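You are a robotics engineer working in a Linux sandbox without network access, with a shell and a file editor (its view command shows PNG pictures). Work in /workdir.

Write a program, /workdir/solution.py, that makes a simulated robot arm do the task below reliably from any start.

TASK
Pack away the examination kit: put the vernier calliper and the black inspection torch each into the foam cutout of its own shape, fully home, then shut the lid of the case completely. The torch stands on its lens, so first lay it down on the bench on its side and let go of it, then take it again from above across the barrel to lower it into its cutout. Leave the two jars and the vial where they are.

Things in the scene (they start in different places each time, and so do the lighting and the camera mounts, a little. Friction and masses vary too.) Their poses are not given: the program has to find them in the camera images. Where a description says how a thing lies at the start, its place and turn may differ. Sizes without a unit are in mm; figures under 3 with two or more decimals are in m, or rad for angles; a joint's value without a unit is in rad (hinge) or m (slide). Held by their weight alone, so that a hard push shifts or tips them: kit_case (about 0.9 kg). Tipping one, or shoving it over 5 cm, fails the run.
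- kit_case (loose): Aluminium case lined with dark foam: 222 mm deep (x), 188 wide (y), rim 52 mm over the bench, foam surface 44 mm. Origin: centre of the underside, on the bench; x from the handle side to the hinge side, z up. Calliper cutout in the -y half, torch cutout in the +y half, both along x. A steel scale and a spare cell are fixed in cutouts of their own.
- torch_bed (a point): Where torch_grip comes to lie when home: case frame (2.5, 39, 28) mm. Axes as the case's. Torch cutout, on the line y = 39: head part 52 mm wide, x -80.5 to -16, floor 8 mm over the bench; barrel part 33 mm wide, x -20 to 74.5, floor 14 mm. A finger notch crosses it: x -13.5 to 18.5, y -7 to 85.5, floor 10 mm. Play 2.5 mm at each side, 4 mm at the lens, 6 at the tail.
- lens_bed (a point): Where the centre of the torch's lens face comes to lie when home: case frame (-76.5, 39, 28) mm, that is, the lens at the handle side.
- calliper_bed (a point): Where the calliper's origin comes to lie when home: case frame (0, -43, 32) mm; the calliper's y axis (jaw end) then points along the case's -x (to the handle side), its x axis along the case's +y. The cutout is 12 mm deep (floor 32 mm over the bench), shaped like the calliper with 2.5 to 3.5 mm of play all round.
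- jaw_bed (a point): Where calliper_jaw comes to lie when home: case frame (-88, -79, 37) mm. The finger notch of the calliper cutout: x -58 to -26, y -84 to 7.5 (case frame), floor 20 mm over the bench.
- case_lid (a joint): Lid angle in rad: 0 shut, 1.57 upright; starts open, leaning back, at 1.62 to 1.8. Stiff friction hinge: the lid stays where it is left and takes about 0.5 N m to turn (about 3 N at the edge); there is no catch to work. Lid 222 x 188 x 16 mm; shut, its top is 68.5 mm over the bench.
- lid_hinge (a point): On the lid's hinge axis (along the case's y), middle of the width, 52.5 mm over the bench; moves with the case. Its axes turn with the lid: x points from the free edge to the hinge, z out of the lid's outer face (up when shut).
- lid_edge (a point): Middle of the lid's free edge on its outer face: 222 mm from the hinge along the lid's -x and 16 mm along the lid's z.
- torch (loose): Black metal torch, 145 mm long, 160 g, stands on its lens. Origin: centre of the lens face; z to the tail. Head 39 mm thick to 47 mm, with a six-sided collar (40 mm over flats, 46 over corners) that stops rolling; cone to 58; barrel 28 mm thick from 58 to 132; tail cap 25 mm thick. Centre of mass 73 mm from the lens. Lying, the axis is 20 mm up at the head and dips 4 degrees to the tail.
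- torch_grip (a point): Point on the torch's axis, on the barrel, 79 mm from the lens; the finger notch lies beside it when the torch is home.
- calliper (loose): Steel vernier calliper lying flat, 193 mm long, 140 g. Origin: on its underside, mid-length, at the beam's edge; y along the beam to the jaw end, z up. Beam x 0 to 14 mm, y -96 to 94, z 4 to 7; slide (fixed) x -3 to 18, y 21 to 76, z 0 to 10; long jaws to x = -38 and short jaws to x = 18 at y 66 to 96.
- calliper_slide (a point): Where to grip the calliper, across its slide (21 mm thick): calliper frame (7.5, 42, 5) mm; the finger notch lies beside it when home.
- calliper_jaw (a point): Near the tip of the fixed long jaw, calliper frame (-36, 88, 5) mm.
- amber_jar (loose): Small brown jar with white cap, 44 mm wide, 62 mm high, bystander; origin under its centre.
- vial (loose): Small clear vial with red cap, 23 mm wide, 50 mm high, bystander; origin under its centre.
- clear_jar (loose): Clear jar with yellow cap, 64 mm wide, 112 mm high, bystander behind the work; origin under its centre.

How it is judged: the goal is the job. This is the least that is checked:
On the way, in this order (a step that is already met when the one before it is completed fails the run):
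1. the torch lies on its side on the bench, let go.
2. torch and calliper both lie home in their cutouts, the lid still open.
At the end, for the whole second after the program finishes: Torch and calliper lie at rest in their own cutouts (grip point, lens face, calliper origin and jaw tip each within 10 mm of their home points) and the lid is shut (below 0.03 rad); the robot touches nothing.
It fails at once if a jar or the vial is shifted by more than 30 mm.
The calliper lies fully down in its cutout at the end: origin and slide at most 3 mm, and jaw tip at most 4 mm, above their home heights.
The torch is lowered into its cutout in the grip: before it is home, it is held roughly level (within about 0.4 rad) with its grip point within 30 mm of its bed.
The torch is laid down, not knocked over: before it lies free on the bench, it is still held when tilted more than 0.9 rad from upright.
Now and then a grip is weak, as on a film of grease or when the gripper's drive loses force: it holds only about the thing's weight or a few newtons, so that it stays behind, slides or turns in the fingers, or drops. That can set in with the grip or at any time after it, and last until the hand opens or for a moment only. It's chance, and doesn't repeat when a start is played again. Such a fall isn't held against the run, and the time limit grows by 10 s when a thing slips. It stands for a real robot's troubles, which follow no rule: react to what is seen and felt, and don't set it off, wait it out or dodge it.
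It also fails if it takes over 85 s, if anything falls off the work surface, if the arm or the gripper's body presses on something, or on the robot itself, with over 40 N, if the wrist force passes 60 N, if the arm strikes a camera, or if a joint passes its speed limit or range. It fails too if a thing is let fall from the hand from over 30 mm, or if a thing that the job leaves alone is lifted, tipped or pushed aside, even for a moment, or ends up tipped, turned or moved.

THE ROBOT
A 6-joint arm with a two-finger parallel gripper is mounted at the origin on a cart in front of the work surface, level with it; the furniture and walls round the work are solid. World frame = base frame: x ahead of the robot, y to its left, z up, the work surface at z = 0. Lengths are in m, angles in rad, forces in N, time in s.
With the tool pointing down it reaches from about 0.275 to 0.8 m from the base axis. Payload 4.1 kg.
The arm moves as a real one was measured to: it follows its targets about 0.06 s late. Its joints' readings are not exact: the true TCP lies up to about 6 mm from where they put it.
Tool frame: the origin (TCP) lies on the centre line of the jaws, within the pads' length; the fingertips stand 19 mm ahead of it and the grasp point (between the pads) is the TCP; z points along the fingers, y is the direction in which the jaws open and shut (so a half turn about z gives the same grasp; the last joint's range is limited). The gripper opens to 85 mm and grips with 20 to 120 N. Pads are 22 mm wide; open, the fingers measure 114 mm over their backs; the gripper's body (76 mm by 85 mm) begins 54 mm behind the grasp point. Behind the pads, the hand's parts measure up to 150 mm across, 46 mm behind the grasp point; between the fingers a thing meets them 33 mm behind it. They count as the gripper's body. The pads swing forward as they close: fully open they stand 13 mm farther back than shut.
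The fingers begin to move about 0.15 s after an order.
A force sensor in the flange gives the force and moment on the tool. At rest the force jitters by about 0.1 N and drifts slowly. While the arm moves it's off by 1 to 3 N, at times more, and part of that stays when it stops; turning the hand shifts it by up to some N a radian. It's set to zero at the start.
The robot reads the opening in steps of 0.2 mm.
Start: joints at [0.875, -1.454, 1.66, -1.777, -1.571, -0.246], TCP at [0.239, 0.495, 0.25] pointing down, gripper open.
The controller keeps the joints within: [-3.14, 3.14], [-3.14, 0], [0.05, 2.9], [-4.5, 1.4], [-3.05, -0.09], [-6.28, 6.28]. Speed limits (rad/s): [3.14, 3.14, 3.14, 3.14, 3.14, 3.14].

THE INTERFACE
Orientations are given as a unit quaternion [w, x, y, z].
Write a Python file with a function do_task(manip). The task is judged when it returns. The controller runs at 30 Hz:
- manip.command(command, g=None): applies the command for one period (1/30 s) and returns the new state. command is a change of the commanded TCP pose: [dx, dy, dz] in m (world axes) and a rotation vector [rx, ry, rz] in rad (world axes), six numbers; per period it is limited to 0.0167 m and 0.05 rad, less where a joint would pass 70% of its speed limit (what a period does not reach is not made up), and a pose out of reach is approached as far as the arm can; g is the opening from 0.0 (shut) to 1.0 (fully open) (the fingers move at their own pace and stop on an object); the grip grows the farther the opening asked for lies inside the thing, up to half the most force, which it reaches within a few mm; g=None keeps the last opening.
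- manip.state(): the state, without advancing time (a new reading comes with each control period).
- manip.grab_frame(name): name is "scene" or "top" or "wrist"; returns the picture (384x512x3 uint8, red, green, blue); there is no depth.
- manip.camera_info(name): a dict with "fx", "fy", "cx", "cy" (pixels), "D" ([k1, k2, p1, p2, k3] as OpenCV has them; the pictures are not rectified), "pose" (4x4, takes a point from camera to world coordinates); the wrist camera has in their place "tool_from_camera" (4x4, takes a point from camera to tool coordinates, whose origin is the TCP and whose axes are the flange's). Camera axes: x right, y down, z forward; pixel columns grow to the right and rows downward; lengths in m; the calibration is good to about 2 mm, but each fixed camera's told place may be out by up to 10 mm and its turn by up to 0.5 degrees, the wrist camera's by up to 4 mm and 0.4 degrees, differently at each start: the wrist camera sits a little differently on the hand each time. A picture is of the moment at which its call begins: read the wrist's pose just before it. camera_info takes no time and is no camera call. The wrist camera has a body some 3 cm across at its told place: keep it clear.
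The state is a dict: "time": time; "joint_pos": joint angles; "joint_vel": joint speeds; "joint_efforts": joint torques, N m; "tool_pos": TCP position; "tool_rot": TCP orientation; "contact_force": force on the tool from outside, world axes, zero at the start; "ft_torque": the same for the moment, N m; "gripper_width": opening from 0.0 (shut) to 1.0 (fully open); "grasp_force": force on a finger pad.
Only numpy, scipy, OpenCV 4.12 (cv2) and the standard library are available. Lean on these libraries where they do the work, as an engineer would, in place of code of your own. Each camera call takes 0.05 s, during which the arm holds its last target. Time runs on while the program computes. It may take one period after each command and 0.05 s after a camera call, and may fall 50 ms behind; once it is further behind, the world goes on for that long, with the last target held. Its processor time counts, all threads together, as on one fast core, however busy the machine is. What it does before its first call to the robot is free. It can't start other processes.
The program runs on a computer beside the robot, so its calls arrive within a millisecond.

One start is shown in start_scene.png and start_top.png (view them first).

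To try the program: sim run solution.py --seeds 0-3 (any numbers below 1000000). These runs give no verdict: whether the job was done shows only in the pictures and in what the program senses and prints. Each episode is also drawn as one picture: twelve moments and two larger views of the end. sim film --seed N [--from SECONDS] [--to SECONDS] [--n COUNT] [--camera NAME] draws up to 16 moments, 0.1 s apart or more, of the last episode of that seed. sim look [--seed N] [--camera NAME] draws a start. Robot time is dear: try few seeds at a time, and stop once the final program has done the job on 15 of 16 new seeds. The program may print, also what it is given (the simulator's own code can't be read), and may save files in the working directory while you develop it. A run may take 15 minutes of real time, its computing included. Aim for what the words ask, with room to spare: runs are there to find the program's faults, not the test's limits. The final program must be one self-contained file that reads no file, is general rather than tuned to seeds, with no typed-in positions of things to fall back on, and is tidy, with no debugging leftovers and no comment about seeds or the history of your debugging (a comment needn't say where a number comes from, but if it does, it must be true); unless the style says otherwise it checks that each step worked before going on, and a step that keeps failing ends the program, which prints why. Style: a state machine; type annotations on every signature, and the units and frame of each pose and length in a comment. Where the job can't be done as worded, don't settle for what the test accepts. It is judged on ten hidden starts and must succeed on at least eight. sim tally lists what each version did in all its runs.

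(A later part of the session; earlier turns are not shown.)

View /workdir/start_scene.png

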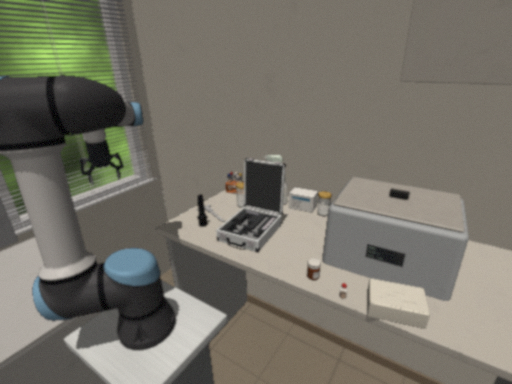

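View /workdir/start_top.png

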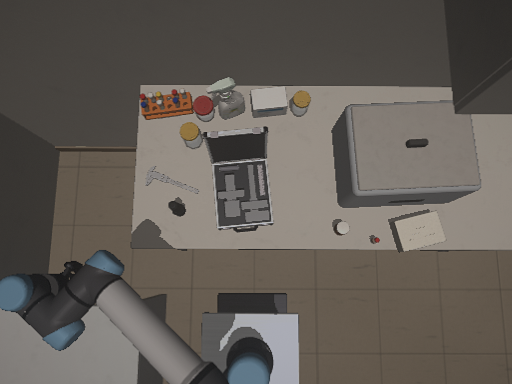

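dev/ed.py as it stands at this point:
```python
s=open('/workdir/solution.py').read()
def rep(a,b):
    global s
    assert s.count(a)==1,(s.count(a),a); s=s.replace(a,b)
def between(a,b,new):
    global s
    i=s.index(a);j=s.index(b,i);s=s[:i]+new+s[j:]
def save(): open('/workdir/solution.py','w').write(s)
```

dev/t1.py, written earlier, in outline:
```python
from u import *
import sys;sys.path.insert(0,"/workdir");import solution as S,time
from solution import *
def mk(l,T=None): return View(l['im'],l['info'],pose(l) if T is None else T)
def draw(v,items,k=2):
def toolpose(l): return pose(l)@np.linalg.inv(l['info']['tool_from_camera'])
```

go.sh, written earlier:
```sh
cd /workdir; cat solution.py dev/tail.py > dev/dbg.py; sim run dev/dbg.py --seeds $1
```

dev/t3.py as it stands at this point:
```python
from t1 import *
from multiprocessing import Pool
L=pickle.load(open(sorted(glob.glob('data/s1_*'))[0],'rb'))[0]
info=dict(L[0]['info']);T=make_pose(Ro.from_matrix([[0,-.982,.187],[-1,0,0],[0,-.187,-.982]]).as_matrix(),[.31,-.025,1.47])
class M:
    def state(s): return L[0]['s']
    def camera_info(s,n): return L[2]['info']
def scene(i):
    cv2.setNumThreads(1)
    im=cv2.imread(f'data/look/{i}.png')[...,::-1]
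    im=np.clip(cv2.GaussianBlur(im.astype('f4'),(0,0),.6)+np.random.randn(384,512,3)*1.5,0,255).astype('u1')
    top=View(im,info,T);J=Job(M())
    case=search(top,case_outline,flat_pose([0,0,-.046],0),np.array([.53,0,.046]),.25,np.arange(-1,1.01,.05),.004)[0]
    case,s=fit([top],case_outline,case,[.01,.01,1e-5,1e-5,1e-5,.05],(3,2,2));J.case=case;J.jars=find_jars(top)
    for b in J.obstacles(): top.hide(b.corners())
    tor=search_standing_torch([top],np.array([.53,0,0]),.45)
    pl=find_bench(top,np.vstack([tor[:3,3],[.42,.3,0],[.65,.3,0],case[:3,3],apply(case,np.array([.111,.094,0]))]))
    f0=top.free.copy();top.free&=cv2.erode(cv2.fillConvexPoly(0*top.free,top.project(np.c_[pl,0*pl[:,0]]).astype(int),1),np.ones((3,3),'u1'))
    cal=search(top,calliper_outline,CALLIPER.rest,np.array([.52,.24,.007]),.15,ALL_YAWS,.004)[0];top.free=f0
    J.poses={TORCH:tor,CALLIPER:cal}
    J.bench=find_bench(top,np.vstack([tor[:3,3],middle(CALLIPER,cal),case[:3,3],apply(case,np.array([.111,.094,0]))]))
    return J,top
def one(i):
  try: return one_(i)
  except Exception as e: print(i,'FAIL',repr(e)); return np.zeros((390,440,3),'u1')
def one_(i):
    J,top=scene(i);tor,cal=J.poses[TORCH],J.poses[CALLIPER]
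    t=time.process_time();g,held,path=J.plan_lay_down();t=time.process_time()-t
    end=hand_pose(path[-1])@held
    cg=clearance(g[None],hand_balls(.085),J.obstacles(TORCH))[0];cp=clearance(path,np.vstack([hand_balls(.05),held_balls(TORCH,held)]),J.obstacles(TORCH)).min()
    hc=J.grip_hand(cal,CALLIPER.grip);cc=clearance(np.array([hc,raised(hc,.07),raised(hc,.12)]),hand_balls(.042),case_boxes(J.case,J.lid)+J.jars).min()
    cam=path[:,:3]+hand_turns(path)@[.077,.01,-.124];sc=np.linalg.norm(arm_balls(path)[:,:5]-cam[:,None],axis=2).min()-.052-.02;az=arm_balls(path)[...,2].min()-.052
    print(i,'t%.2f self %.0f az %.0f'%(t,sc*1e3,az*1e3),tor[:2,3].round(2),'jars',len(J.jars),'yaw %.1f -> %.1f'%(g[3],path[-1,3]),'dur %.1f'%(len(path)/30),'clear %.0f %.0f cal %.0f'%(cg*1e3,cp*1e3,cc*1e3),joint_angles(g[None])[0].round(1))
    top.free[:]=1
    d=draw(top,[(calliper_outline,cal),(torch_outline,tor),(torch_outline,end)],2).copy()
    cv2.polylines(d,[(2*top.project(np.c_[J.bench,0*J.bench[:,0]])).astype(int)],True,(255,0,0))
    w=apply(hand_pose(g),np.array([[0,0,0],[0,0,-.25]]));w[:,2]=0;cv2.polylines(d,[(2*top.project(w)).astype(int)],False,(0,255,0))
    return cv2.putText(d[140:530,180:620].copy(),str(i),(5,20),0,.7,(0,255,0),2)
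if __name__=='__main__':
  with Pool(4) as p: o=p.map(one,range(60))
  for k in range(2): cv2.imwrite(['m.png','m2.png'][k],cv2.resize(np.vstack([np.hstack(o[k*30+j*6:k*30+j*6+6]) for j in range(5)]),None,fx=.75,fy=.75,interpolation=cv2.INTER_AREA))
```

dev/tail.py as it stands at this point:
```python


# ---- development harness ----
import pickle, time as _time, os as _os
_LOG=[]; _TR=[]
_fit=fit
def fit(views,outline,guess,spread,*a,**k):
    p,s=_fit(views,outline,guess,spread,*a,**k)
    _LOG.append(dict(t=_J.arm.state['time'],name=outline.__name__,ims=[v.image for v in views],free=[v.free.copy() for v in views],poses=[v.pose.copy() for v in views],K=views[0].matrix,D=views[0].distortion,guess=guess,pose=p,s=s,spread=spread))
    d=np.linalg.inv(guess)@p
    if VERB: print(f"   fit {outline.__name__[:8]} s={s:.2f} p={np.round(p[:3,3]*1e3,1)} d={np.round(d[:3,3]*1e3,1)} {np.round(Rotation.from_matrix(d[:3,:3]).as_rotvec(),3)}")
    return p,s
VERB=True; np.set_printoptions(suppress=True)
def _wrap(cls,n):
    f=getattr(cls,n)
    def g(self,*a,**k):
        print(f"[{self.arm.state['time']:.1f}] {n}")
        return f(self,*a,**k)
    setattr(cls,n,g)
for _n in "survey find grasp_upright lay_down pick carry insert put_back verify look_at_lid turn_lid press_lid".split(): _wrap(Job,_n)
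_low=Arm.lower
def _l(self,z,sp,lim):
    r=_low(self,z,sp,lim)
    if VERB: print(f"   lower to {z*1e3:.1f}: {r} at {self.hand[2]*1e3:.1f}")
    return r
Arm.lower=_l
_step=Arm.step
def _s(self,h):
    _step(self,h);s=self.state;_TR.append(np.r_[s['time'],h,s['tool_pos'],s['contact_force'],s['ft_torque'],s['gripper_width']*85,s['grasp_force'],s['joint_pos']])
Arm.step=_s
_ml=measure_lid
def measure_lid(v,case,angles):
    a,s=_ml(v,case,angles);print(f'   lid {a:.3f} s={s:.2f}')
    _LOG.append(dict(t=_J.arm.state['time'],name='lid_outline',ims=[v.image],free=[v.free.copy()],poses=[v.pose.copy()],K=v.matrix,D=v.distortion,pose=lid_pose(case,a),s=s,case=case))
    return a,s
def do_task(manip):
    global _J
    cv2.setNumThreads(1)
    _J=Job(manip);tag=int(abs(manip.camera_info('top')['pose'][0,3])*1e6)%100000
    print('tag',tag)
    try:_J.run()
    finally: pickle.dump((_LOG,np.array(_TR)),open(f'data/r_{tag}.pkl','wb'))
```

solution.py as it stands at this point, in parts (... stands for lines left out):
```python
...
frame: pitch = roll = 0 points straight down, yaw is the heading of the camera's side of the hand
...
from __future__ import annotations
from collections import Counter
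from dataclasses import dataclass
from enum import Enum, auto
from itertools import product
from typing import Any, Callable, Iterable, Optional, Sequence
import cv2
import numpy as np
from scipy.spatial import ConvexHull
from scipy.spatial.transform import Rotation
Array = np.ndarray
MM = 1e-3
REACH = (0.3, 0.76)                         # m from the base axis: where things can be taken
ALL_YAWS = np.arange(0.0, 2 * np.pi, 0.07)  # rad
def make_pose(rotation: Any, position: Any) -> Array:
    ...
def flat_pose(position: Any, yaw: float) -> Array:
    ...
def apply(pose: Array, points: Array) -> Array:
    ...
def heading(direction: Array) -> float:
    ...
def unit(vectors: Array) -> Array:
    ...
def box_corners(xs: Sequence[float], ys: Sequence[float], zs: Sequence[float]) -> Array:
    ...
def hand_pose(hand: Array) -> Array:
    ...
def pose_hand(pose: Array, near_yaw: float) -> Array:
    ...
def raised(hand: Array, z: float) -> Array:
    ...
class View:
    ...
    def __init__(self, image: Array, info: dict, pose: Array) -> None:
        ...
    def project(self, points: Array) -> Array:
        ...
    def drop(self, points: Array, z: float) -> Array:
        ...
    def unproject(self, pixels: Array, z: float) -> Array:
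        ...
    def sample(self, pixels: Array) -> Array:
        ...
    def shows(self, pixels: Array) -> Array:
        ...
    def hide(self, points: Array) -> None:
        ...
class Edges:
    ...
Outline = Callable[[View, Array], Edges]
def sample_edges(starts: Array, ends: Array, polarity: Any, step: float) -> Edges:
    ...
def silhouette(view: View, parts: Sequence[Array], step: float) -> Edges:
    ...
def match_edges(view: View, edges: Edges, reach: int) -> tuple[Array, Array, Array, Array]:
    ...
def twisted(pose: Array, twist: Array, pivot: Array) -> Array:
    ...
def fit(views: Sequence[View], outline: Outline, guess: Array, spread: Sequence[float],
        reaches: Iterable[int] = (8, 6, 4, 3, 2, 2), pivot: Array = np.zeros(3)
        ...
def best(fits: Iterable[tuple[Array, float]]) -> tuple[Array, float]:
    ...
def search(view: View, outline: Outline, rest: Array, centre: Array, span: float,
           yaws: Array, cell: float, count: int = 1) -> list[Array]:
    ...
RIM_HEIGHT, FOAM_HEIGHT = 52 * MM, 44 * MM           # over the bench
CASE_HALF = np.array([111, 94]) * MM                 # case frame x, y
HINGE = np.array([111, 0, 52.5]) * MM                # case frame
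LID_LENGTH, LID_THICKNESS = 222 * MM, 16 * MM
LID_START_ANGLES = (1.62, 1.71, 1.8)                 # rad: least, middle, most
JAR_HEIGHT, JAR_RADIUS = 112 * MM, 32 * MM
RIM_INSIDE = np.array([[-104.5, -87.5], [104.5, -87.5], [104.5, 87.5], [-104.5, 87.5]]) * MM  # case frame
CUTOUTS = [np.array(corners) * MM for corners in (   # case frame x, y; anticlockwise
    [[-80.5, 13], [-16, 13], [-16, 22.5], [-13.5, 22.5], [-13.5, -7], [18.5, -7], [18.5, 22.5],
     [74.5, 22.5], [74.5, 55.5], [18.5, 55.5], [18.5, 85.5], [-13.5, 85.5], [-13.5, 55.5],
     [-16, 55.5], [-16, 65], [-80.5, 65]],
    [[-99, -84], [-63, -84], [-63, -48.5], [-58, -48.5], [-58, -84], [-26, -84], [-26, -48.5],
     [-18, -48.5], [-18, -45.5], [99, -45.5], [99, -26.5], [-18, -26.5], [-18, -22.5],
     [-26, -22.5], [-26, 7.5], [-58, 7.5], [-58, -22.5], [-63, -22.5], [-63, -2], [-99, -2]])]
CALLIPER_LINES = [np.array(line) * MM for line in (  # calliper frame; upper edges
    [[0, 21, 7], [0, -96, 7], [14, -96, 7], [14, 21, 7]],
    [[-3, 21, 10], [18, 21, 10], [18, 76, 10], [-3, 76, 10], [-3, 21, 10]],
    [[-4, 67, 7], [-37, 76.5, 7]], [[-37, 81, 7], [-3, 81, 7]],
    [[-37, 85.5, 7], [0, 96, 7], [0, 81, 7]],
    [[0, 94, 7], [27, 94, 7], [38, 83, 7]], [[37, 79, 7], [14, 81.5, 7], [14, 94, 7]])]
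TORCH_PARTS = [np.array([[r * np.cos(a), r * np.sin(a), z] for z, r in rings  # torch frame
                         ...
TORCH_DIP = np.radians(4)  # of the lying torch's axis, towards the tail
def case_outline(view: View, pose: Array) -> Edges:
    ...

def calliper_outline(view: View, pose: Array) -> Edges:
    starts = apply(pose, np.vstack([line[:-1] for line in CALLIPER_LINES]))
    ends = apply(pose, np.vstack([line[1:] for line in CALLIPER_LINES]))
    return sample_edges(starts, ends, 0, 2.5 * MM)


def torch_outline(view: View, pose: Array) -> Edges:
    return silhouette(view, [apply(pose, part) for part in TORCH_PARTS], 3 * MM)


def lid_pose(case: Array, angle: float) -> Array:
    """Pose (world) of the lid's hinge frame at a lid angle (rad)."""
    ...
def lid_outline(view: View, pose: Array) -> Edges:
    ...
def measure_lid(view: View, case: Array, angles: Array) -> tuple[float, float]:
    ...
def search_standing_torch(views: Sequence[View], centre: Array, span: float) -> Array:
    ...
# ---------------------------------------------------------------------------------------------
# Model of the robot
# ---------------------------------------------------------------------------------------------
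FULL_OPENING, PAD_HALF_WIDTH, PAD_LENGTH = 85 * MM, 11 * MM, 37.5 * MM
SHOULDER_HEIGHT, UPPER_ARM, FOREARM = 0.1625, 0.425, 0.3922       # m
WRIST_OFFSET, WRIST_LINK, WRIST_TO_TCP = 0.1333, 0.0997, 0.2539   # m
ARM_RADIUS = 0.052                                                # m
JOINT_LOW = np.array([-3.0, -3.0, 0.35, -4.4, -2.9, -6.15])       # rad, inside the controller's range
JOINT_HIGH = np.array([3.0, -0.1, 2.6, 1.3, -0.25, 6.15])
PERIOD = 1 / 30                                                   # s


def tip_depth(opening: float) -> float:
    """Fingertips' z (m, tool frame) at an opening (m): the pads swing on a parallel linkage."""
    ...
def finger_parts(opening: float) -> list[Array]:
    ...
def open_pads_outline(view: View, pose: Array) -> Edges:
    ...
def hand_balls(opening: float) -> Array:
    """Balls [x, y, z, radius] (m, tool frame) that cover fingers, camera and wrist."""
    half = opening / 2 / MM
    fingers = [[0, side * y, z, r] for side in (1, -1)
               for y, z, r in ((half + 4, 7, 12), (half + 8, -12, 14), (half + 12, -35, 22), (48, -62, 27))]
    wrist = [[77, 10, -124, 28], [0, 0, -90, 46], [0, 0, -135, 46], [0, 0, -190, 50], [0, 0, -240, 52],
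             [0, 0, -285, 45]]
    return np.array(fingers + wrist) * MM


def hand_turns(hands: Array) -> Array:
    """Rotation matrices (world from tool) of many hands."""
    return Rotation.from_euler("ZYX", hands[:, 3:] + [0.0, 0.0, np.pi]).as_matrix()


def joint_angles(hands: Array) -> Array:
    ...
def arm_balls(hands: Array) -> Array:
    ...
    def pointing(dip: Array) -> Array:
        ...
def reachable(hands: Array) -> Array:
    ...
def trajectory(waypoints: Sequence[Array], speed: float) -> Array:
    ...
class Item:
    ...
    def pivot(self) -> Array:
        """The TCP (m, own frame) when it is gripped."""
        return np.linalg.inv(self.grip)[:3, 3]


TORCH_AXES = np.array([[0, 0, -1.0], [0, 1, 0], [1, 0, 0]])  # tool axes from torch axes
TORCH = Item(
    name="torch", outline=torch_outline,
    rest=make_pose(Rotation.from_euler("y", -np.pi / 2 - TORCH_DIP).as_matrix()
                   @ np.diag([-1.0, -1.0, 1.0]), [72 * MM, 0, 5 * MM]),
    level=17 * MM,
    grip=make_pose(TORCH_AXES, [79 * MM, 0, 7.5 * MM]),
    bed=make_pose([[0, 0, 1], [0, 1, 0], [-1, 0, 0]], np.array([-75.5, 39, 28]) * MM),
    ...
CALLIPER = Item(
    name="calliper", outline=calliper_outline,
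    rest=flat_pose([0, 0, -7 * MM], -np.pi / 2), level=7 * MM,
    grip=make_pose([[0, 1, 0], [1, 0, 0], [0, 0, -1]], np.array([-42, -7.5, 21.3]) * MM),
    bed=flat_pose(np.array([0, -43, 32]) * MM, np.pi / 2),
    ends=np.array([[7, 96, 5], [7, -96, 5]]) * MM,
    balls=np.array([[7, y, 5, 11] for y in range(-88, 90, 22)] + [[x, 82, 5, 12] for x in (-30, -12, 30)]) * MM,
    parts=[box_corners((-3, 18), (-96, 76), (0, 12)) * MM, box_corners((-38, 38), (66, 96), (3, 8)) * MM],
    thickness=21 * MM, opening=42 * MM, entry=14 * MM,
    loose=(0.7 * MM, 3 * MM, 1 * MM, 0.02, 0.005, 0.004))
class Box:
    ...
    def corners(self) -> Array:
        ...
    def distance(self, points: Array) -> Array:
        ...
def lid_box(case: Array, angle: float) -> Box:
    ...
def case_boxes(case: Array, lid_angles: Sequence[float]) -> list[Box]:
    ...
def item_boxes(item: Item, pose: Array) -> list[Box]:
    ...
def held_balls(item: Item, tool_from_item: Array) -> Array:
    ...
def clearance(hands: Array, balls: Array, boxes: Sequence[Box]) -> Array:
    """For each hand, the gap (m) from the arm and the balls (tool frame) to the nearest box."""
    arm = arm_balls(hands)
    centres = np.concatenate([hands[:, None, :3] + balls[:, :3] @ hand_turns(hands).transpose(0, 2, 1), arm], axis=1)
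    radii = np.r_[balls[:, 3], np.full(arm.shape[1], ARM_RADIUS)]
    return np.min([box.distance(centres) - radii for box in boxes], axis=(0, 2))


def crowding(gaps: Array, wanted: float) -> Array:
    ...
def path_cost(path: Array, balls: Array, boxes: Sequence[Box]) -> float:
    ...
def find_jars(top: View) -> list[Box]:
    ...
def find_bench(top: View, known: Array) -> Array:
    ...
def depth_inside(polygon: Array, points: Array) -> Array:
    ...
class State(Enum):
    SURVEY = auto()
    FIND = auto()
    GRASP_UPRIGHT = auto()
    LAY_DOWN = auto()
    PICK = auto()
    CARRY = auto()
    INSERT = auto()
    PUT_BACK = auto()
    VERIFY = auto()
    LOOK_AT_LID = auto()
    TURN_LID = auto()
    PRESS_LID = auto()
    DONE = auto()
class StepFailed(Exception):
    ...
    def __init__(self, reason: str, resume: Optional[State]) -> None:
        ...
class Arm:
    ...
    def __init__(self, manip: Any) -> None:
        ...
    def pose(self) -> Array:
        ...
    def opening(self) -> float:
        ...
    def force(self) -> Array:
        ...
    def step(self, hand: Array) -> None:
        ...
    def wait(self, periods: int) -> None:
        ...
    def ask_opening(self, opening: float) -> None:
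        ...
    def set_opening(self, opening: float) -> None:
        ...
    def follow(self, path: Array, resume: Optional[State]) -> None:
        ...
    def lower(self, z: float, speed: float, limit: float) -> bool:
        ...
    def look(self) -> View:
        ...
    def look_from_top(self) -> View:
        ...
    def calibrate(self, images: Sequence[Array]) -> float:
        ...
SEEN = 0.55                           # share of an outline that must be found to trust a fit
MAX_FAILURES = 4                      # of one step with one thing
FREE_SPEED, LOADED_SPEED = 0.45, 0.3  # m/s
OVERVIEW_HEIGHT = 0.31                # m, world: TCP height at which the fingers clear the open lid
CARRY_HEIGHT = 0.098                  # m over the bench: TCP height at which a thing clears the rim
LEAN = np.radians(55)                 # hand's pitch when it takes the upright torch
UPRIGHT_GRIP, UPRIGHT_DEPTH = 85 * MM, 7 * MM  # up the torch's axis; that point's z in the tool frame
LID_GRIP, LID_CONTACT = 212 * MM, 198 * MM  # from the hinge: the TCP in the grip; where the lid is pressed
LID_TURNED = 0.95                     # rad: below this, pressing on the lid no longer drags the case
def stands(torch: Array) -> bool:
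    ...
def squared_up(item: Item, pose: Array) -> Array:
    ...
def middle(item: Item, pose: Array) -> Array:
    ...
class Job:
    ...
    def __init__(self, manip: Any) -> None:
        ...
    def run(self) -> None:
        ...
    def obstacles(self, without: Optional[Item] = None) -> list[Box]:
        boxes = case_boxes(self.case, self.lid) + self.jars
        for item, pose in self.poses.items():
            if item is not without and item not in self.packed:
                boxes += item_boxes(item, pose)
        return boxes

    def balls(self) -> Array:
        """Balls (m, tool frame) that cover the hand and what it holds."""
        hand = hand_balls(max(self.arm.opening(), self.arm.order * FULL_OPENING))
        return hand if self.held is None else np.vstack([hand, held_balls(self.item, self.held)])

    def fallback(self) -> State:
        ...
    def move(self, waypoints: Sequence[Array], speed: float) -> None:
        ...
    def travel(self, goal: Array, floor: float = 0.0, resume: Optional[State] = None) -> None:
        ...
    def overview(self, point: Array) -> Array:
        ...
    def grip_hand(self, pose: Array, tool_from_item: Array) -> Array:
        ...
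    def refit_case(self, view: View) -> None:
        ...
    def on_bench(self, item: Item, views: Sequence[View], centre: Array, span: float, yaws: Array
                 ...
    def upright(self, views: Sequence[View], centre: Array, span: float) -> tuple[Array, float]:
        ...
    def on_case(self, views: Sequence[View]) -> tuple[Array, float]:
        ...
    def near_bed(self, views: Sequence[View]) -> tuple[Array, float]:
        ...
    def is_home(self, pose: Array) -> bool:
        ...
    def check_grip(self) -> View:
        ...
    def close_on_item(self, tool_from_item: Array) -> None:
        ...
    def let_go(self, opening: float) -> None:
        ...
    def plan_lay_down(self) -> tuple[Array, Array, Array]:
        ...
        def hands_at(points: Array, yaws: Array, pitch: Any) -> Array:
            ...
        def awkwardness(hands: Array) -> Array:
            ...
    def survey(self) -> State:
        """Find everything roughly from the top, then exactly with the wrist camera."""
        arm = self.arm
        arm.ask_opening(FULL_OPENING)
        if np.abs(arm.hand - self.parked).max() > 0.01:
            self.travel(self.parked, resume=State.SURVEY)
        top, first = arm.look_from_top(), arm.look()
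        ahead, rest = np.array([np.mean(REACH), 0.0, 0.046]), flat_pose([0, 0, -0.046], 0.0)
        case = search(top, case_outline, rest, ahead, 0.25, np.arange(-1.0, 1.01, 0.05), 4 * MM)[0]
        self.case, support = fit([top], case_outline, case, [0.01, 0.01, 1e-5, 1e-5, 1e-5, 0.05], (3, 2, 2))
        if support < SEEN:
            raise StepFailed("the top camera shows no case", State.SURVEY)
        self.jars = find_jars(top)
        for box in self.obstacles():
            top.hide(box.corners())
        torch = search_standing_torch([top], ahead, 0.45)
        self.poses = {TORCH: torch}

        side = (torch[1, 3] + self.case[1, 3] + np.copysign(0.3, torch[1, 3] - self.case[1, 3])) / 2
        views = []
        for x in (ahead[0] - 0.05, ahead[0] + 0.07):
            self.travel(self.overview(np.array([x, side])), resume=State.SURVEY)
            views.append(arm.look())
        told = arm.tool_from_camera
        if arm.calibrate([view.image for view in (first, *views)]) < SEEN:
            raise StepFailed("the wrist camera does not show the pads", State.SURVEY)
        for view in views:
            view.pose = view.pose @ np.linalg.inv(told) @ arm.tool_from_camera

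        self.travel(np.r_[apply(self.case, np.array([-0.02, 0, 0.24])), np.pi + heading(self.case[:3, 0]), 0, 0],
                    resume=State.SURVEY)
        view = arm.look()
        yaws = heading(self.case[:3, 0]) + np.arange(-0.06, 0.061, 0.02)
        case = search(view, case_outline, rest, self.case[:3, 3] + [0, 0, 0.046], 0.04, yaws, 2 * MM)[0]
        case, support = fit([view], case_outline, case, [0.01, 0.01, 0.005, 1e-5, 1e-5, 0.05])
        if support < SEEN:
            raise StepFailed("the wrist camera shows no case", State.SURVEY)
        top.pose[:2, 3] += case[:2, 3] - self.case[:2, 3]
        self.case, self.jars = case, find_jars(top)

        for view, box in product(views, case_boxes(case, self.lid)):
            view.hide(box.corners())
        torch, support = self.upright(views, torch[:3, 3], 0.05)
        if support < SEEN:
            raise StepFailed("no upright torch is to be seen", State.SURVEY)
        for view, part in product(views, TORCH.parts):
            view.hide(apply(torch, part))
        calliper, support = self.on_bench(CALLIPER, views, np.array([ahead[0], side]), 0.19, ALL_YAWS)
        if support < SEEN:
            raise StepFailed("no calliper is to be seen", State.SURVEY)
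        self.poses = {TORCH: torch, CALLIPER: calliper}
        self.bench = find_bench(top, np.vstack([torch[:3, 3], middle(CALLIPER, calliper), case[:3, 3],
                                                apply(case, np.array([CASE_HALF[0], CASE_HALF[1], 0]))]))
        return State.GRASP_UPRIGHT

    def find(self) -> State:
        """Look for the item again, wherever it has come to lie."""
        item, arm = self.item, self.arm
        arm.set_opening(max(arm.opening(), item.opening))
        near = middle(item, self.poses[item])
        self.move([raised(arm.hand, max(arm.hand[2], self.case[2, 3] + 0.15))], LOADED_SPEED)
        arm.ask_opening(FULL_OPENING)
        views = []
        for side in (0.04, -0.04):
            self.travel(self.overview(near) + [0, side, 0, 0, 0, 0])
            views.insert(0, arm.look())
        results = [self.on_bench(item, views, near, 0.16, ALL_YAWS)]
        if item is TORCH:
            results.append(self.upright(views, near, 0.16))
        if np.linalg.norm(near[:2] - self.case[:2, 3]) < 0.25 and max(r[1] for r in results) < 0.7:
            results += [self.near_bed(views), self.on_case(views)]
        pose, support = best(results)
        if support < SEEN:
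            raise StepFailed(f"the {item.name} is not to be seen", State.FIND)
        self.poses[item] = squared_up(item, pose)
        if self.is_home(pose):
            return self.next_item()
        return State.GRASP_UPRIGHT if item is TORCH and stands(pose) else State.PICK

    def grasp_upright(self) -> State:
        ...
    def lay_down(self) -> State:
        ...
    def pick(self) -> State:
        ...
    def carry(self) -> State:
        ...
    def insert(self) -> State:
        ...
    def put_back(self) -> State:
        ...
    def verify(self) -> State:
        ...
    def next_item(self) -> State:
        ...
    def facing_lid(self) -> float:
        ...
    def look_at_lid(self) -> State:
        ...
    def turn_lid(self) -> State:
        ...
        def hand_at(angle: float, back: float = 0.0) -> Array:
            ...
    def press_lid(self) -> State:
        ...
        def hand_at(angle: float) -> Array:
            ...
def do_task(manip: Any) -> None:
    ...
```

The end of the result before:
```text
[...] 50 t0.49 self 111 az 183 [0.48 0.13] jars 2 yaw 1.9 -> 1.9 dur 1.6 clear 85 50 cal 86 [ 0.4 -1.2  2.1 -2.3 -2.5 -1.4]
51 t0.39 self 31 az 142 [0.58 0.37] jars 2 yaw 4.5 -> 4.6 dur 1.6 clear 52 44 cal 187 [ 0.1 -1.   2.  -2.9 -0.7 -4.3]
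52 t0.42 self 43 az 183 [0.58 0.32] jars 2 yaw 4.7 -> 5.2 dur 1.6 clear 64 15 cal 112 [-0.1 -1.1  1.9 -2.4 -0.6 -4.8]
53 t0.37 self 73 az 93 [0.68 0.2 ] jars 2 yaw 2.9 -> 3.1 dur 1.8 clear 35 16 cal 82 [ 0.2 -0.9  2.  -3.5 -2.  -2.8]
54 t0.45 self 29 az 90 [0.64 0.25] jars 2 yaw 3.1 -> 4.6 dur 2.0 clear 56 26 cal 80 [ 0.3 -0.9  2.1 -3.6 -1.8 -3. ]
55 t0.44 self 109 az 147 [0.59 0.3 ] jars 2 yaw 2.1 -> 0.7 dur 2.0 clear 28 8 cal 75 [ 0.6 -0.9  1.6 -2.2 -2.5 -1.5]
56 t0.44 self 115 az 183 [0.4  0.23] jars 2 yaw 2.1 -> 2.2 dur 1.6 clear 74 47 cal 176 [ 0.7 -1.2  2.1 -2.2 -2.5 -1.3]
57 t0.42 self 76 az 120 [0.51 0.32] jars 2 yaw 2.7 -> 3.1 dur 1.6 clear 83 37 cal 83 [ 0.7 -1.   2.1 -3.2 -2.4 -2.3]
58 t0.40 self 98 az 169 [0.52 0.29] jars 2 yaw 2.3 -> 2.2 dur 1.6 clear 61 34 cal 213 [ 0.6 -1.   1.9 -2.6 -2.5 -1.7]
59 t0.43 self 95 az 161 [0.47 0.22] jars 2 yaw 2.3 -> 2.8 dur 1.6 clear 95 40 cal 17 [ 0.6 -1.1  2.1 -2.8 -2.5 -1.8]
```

```bash
cd /workdir; cat > dev/e.py <<'E'
from ed import *
between("        self.bench = find_bench(top","        return State.GRASP_UPRIGHT",'''        self.bench = find_bench(top, self.footprints())
''')
rep("    def balls(self)",'''    def footprints(self) -> Array:
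        """Points (m, world) that must be on the bench, since things stand there."""
        feet = [middle(item, pose) for item, pose in self.poses.items()] + [jar.pose[:3, 3] for jar in self.jars]
        corners = apply(self.case, np.c_[0.8 * RIM_INSIDE, np.zeros(4)])
        return np.vstack([feet, corners]) * [1, 1, 0]

    def balls(self)''')
rep("    return np.min([box.distance(centres) - radii for box in boxes], axis=(0, 2))",
'''    gaps = np.min([box.distance(centres) - radii for box in boxes], axis=(0, 2))
    camera = hands[:, :3] + hand_turns(hands) @ CAMERA_BALL[:3]
    return np.minimum(gaps, np.linalg.norm(arm[:, :5] - camera[:, None], axis=2).min(axis=1)
                      - ARM_RADIUS - CAMERA_BALL[3])''')
rep("from the arm and the balls (tool frame) to the nearest box.","from the arm and the balls (tool frame) to the nearest box,\n    or from the wrist camera to the forearm if that is less.")
between("    wrist = [[77","def hand_turns",'''    wrist = [[0, 0, z, r] for z, r in ((-90, 46), (-135, 46), (-190, 50), (-240, 52), (-285, 45))]
    return np.vstack([np.array(fingers + wrist) * MM, CAMERA_BALL])


''')
rep("JOINT_LOW =","CAMERA_BALL = np.array([77, 10, -124, 28]) * MM                   # x, y, z (tool frame), radius\nJOINT_LOW =")
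save()
s=open('dev/t3.py').read()
i=s.index("    J.bench=find");j=s.index("\n",i)
s=s[:i]+"    J.bench=find_bench(top,J.footprints())"+s[j:]
open('dev/t3.py','w').write(s)
E
python3 dev/e.py;OMP_NUM_THREADS=1 python3 dev/t3.py | sort -n | awk '{print $1,$2,$(NF-11),$(NF-10),$(NF-9),$(NF-8),$(NF-7),$(NF-6)}' | column -c 200; sh dev/go.sh 38; 
```

View /workdir/m.png

```text
seed 38: ran (59.11 s, 2.48 s of it while the program computed)
  peaks (forces smoothed over 0.04 s; joint_speed as a share of its limit): {'wrist_N': 5.24, 'joint_speed': 0.56}
  printed:
    tag 6627
    [0.0] survey
       fit case_out s=0.91 p=[519.8  47.5   0. ] d=[-2.3  0.2  0. ] [ 0.   -0.   -0.01]
       fit open_pad s=0.91 p=[-1.9  0.9 -0.8] d=[-1.9  0.9 -0.8] [-0.    -0.     0.003]
       fit case_out s=0.85 p=[511.2  43.    0.5] d=[-0.7 -0.3  0.5] [ 0.     0.    -0.003]
       fit torch_ou s=0.61 p=[447.1 313.1   0.5] d=[-4.2  1.8  0. ] [-0.  0.  0.]
       fit calliper s=0.77 p=[512.2 301.3  -0. ] d=[-0.2 -0.2 -0.5] [ 0.    -0.    -0.006]
       fit calliper s=0.34 p=[579.1 492.6   0.7] d=[-0.1 -2.3  0.2] [-0.   -0.    0.04]
       fit calliper s=0.40 p=[565.3 508.7   0.6] d=[ 0.3 -2.5  0.1] [0.    0.    0.038]
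       fit calliper s=0.77 p=[512.2 301.3  -0. ] d=[-0.2 -0.2 -0.5] [ 0.    -0.    -0.006]
       fit calliper s=0.34 p=[661.8 493.8   0.6] d=[ 1.1 -3.6  0.1] [-0.    -0.     0.009]
       fit calliper s=0.36 p=[647.7 509.1   0.3] d=[-1.2 -2.2 -0.2] [-0.    -0.     0.028]
    [3.9] grasp_upright
       fit torch_ou s=0.72 p=[448.4 317.4   0.7] d=[-2.7 -5.7  0.2] [-0. -0. -0.]
    [7.6] lay_down
       lower to 34.6: False at 34.6
       lower to 21.6: True at 24.7
    [12.3] pick
       fit torch_ou s=0.82 p=[387.4 234.9  22.3] d=[ 0.3 -0.4 -0.4] [-0.004  0.    -0.   ]
       fit torch_ou s=0.40 p=[385.6 213.3  22.8] d=[-0.2 -0.7 -2. ] [-0.004  0.    -0.   ]
       lower to 24.2: False at 24.2
       fit torch_ou s=0.71 p=[387.4 234.9  48.5] d=[-1.3 -0.  -0.1] [-0.     0.012  0.   ]
    [15.3] carry
    [16.8] insert
       fit torch_ou s=0.47 p=[430.1  57.9  90.8] d=[ 0.4 -0.1  2.8] [-0.    -0.008  0.   ]
    16.8 s, INSERT: the torch slipped in the fingers
    [16.8] put_back
       lower to 26.2: False at 26.2
    [21.4] find
       fit torch_ou s=0.77 p=[387.2 234.1  22.4] d=[ 0.2 -0.4 -1. ] [-0.011  0.    -0.   ]
       fit torch_ou s=0.40 p=[386.1 212.4  21.9] d=[ 0.  -1.8  9. ] [-0.013 -0.    -0.   ]
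       fit torch_ou s=0.37 p=[404.8 377.3  22.7] d=[-0.  -1.6 -2.8] [-0.006 -0.     0.   ]
       fit torch_ou s=0.77 p=[387.2 234.1  22.4] d=[ 0.2 -0.4 -1. ] [-0.011  0.    -0.   ]
       fit torch_ou s=0.36 p=[404.8 377.1  22.5] d=[-0.  -1.   0.8] [-0.007 -0.     0.   ]
       fit torch_ou s=0.36 p=[399.4 427.9  22. ] d=[-0.   0.2  6.9] [0.01 0.   0.  ]
       fit torch_ou s=0.10 p=[402.9 357.6   0.5] d=[ 7.2 -5.3  0. ] [ 0. -0.  0.]
    [24.7] pick
       fit torch_ou s=0.84 p=[387.  235.   22.2] d=[ 0.2 -1.1  0.6] [-0.015  0.    -0.   ]
       fit torch_ou s=0.58 p=[386.5 229.   22.1] d=[-0.4 -1.4 12.7] [-0.015  0.    -0.   ]
       lower to 24.2: False at 24.2
       fit torch_ou s=0.71 p=[387.  234.9  48.5] d=[-1.3 -0.  -0.2] [0.    0.013 0.   ]
    [28.9] carry
    [30.4] insert
       fit torch_ou s=0.43 p=[430.1  57.9  90.6] d=[ 0.6 -0.1  2.8] [-0.   -0.01 -0.  ]
    30.4 s, INSERT: the torch slipped in the fingers
    [30.4] put_back
       lower to 26.2: False at 26.2
    [35.0] find
       fit torch_ou s=0.78 p=[386.8 234.   22.5] d=[ 0.1 -0.4 -1.1] [-0.013  0.    -0.   ]
       fit torch_ou s=0.41 p=[385.3 212.8  21.9] d=[-0.  -1.4  9.3] [-0.01 -0.   -0.  ]
       fit torch_ou s=0.36 p=[404.5 377.3  22.7] d=[ 0.  -1.4 -2.9] [-0.008 -0.     0.   ]
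       fit torch_ou s=0.78 p=[386.8 234.   22.5] d=[ 0.1 -0.4 -1.1] [-0.013  0.    -0.   ]
       fit torch_ou s=0.37 p=[404.5 377.4  22.5] d=[-0.  -0.8  0.5] [-0.008 -0.     0.   ]
       fit torch_ou s=0.34 p=[398.8 428.2  22.1] d=[-0.   0.1  6.6] [0.01 0.   0.  ]
       fit torch_ou s=0.12 p=[403.6 357.8   0.5] d=[ 8.4 -5.   0. ] [0. 0. 0.]
    [38.3] pick
       fit torch_ou s=0.85 p=[386.6 235.   22.3] d=[ 0.2 -1.1  0.7] [-0.014  0.    -0.   ]
       fit torch_ou s=0.56 p=[386.  227.6  22.2] d=[-0.4 -1.5 11.4] [-0.014 -0.    -0.   ]
       lower to 24.2: False at 24.2
       fit torch_ou s=0.71 p=[386.6 234.9  48.5] d=[-1.2 -0.  -0.2] [-0.     0.011  0.   ]
    [42.8] carry
    [44.2] insert
       fit torch_ou s=0.44 p=[430.   57.9  90.9] d=[ 0.4 -0.1  2.8] [-0.    -0.008 -0.   ]
    44.2 s, INSERT: the torch slipped in the fingers
    [44.2] put_back
       lower to 26.2: False at 26.2
    [48.9] find
       fit torch_ou s=0.76 p=[386.5 234.1  22.4] d=[ 0.2 -0.5 -1. ] [-0.012  0.    -0.   ]
       fit torch_ou s=0.42 p=[385.5 212.7  21.9] d=[-0.  -2.1  9.3] [-0.016 -0.    -0.   ]
       fit torch_ou s=0.37 p=[404.  377.1  22.4] d=[ 0.  -0.8  0.9] [-0.007 -0.     0.   ]
       fit torch_ou s=0.76 p=[386.5 234.1  22.4] d=[ 0.2 -0.5 -1. ] [-0.012  0.    -0.   ]
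       fit torch_ou s=0.37 p=[404.  377.1  22.4] d=[ 0.  -0.8  0.9] [-0.007 -0.     0.   ]
       fit torch_ou s=0.34 p=[398.3 428.   22.1] d=[-0.   0.   6.8] [0.009 0.    0.   ]
       fit torch_ou s=0.09 p=[403.4 359.2   0.5] d=[ 8.6 -3.7  0. ] [ 0.  0. -0.]
    [52.1] pick
       fit torch_ou s=0.84 p=[386.2 235.   22.3] d=[ 0.2 -1.   0.6] [-0.015  0.    -0.   ]
       fit torch_ou s=0.58 p=[385.6 228.3  22.2] d=[-0.5 -1.3 11.9] [-0.014  0.    -0.   ]
       lower to 24.2: False at 24.2
       fit torch_ou s=0.71 p=[386.2 234.8  48.4] d=[-1.1 -0.  -0.2] [-0.    0.01  0.  ]
    [56.3] carry
    [57.8] insert
       fit torch_ou s=0.46 p=[430.1  57.9  90.4] d=[ 0.8 -0.1  2.8] [-0.    -0.013 -0.   ]
    57.8 s, INSERT: the torch slipped in the fingers
    Giving up in INSERT: the torch slipped in the fingers
seed 38 drawn, picture: /workdir/pics/film_12_38.png
1 run
bash: column: command not found
```

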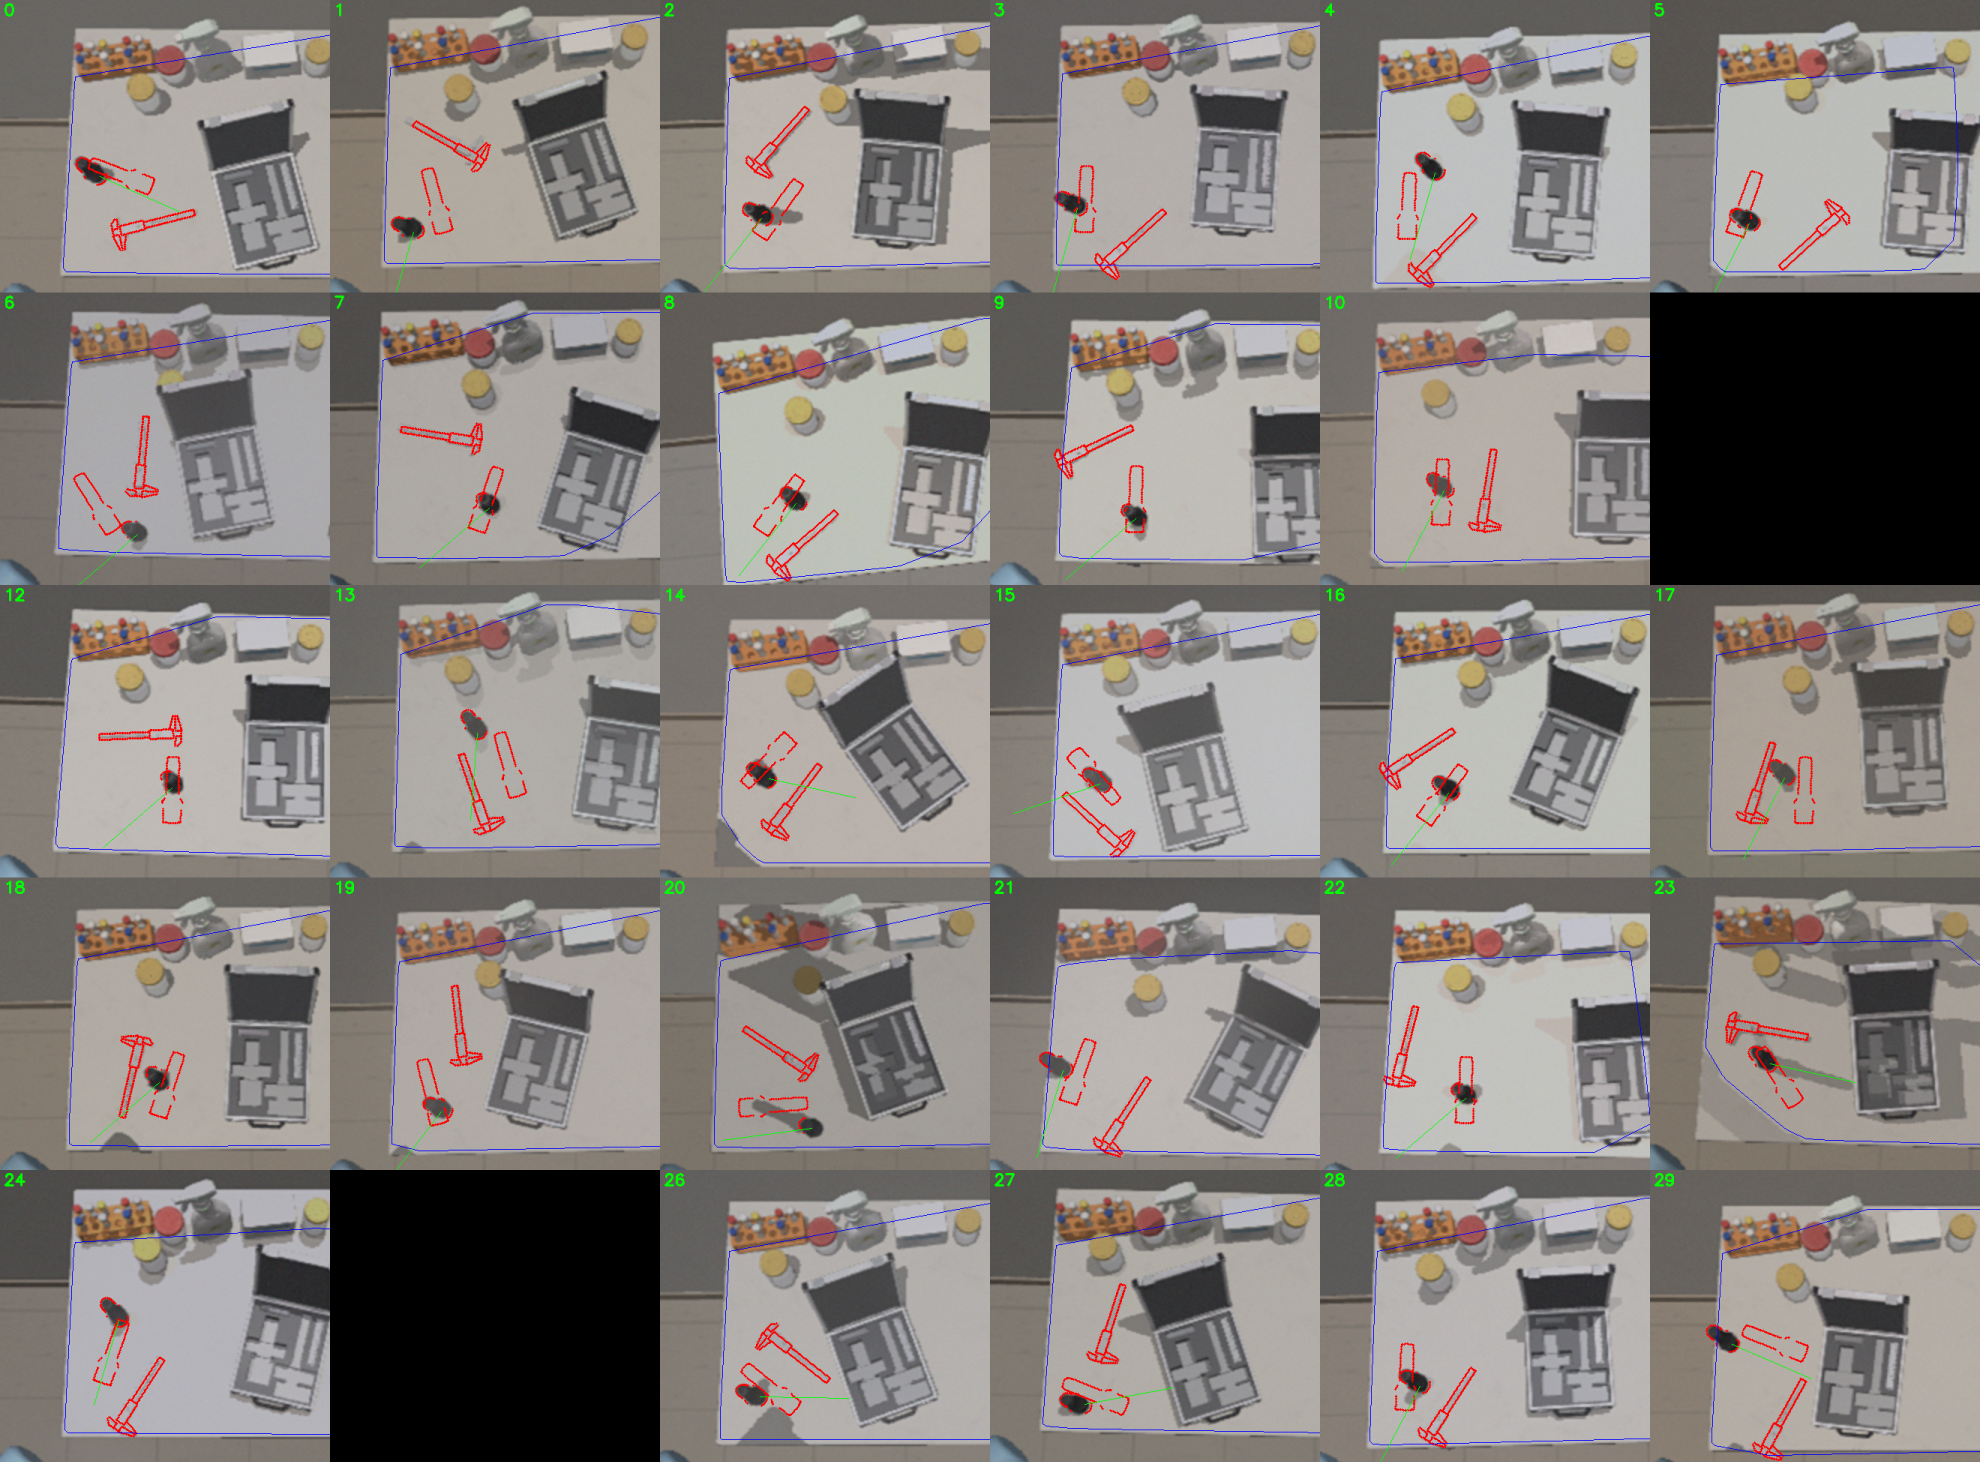

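```bash
cd /workdir; cat > dev/a6.py <<'E'
from t1 import *
o=[]
for tag,t in (('6627',15.3),('6627',16.8),('23602',13.8),('23602',11.5),('3515',19.9)):
    L,T=pickle.load(open(f'data/r_{tag}.pkl','rb'))
    l=max([l for l in L if l['name']=='torch_outline'],key=lambda l:-round(abs(l['t']-t),1)+l['s']*.01)
    K=l['K'];v=View(l['ims'][0],dict(fx=K[0,0],fy=K[1,1],cx=K[0,2],cy=K[1,2],D=l['D']),l['poses'][0])
    Z,Y=np.meshgrid(np.arange(-10,155,.125),np.arange(-30,30,.2))
    Z,Y=np.meshgrid(np.arange(-10,155,.125),np.arange(-26,26,.125))
    im=cv2.remap(v.image,v.project(apply(l['pose'],np.dstack([0*Z,Y,Z])*1e-3)).astype('f4'),None,cv2.INTER_CUBIC);im=(255*(im/255.)**.6).astype('u1')
    for z in range(0,150,10):
        cv2.putText(im,str(z),((z+10)*8,12),0,.4,(255,0,0))
        for y in (-23,-19.5,-14,0,14,19.5,23): cv2.circle(im,((z+10)*8,int((y+26)*8)),1,(255,0,0),-1)
    o.append(im[...,::-1])
cv2.imwrite('m.png',np.vstack(o))
E
python3 dev/a6.py; cat > dev/a7.py <<'E'
from t3 import *
o=[]
for i in (11,25):
    J,top=scene(i);top.free[:]=1
    d=draw(top,[(calliper_outline,J.poses[CALLIPER]),(torch_outline,J.poses[TORCH])],2).copy()
    cv2.polylines(d,[(2*top.project(np.c_[J.bench,0*J.bench[:,0]])).astype(int)],True,(255,0,0));o.append(d[100:560,180:700])
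cv2.imwrite('m2.png',np.hstack(o))
E
python3 dev/a7.py
```

View /workdir/m.png

View /workdir/m2.png

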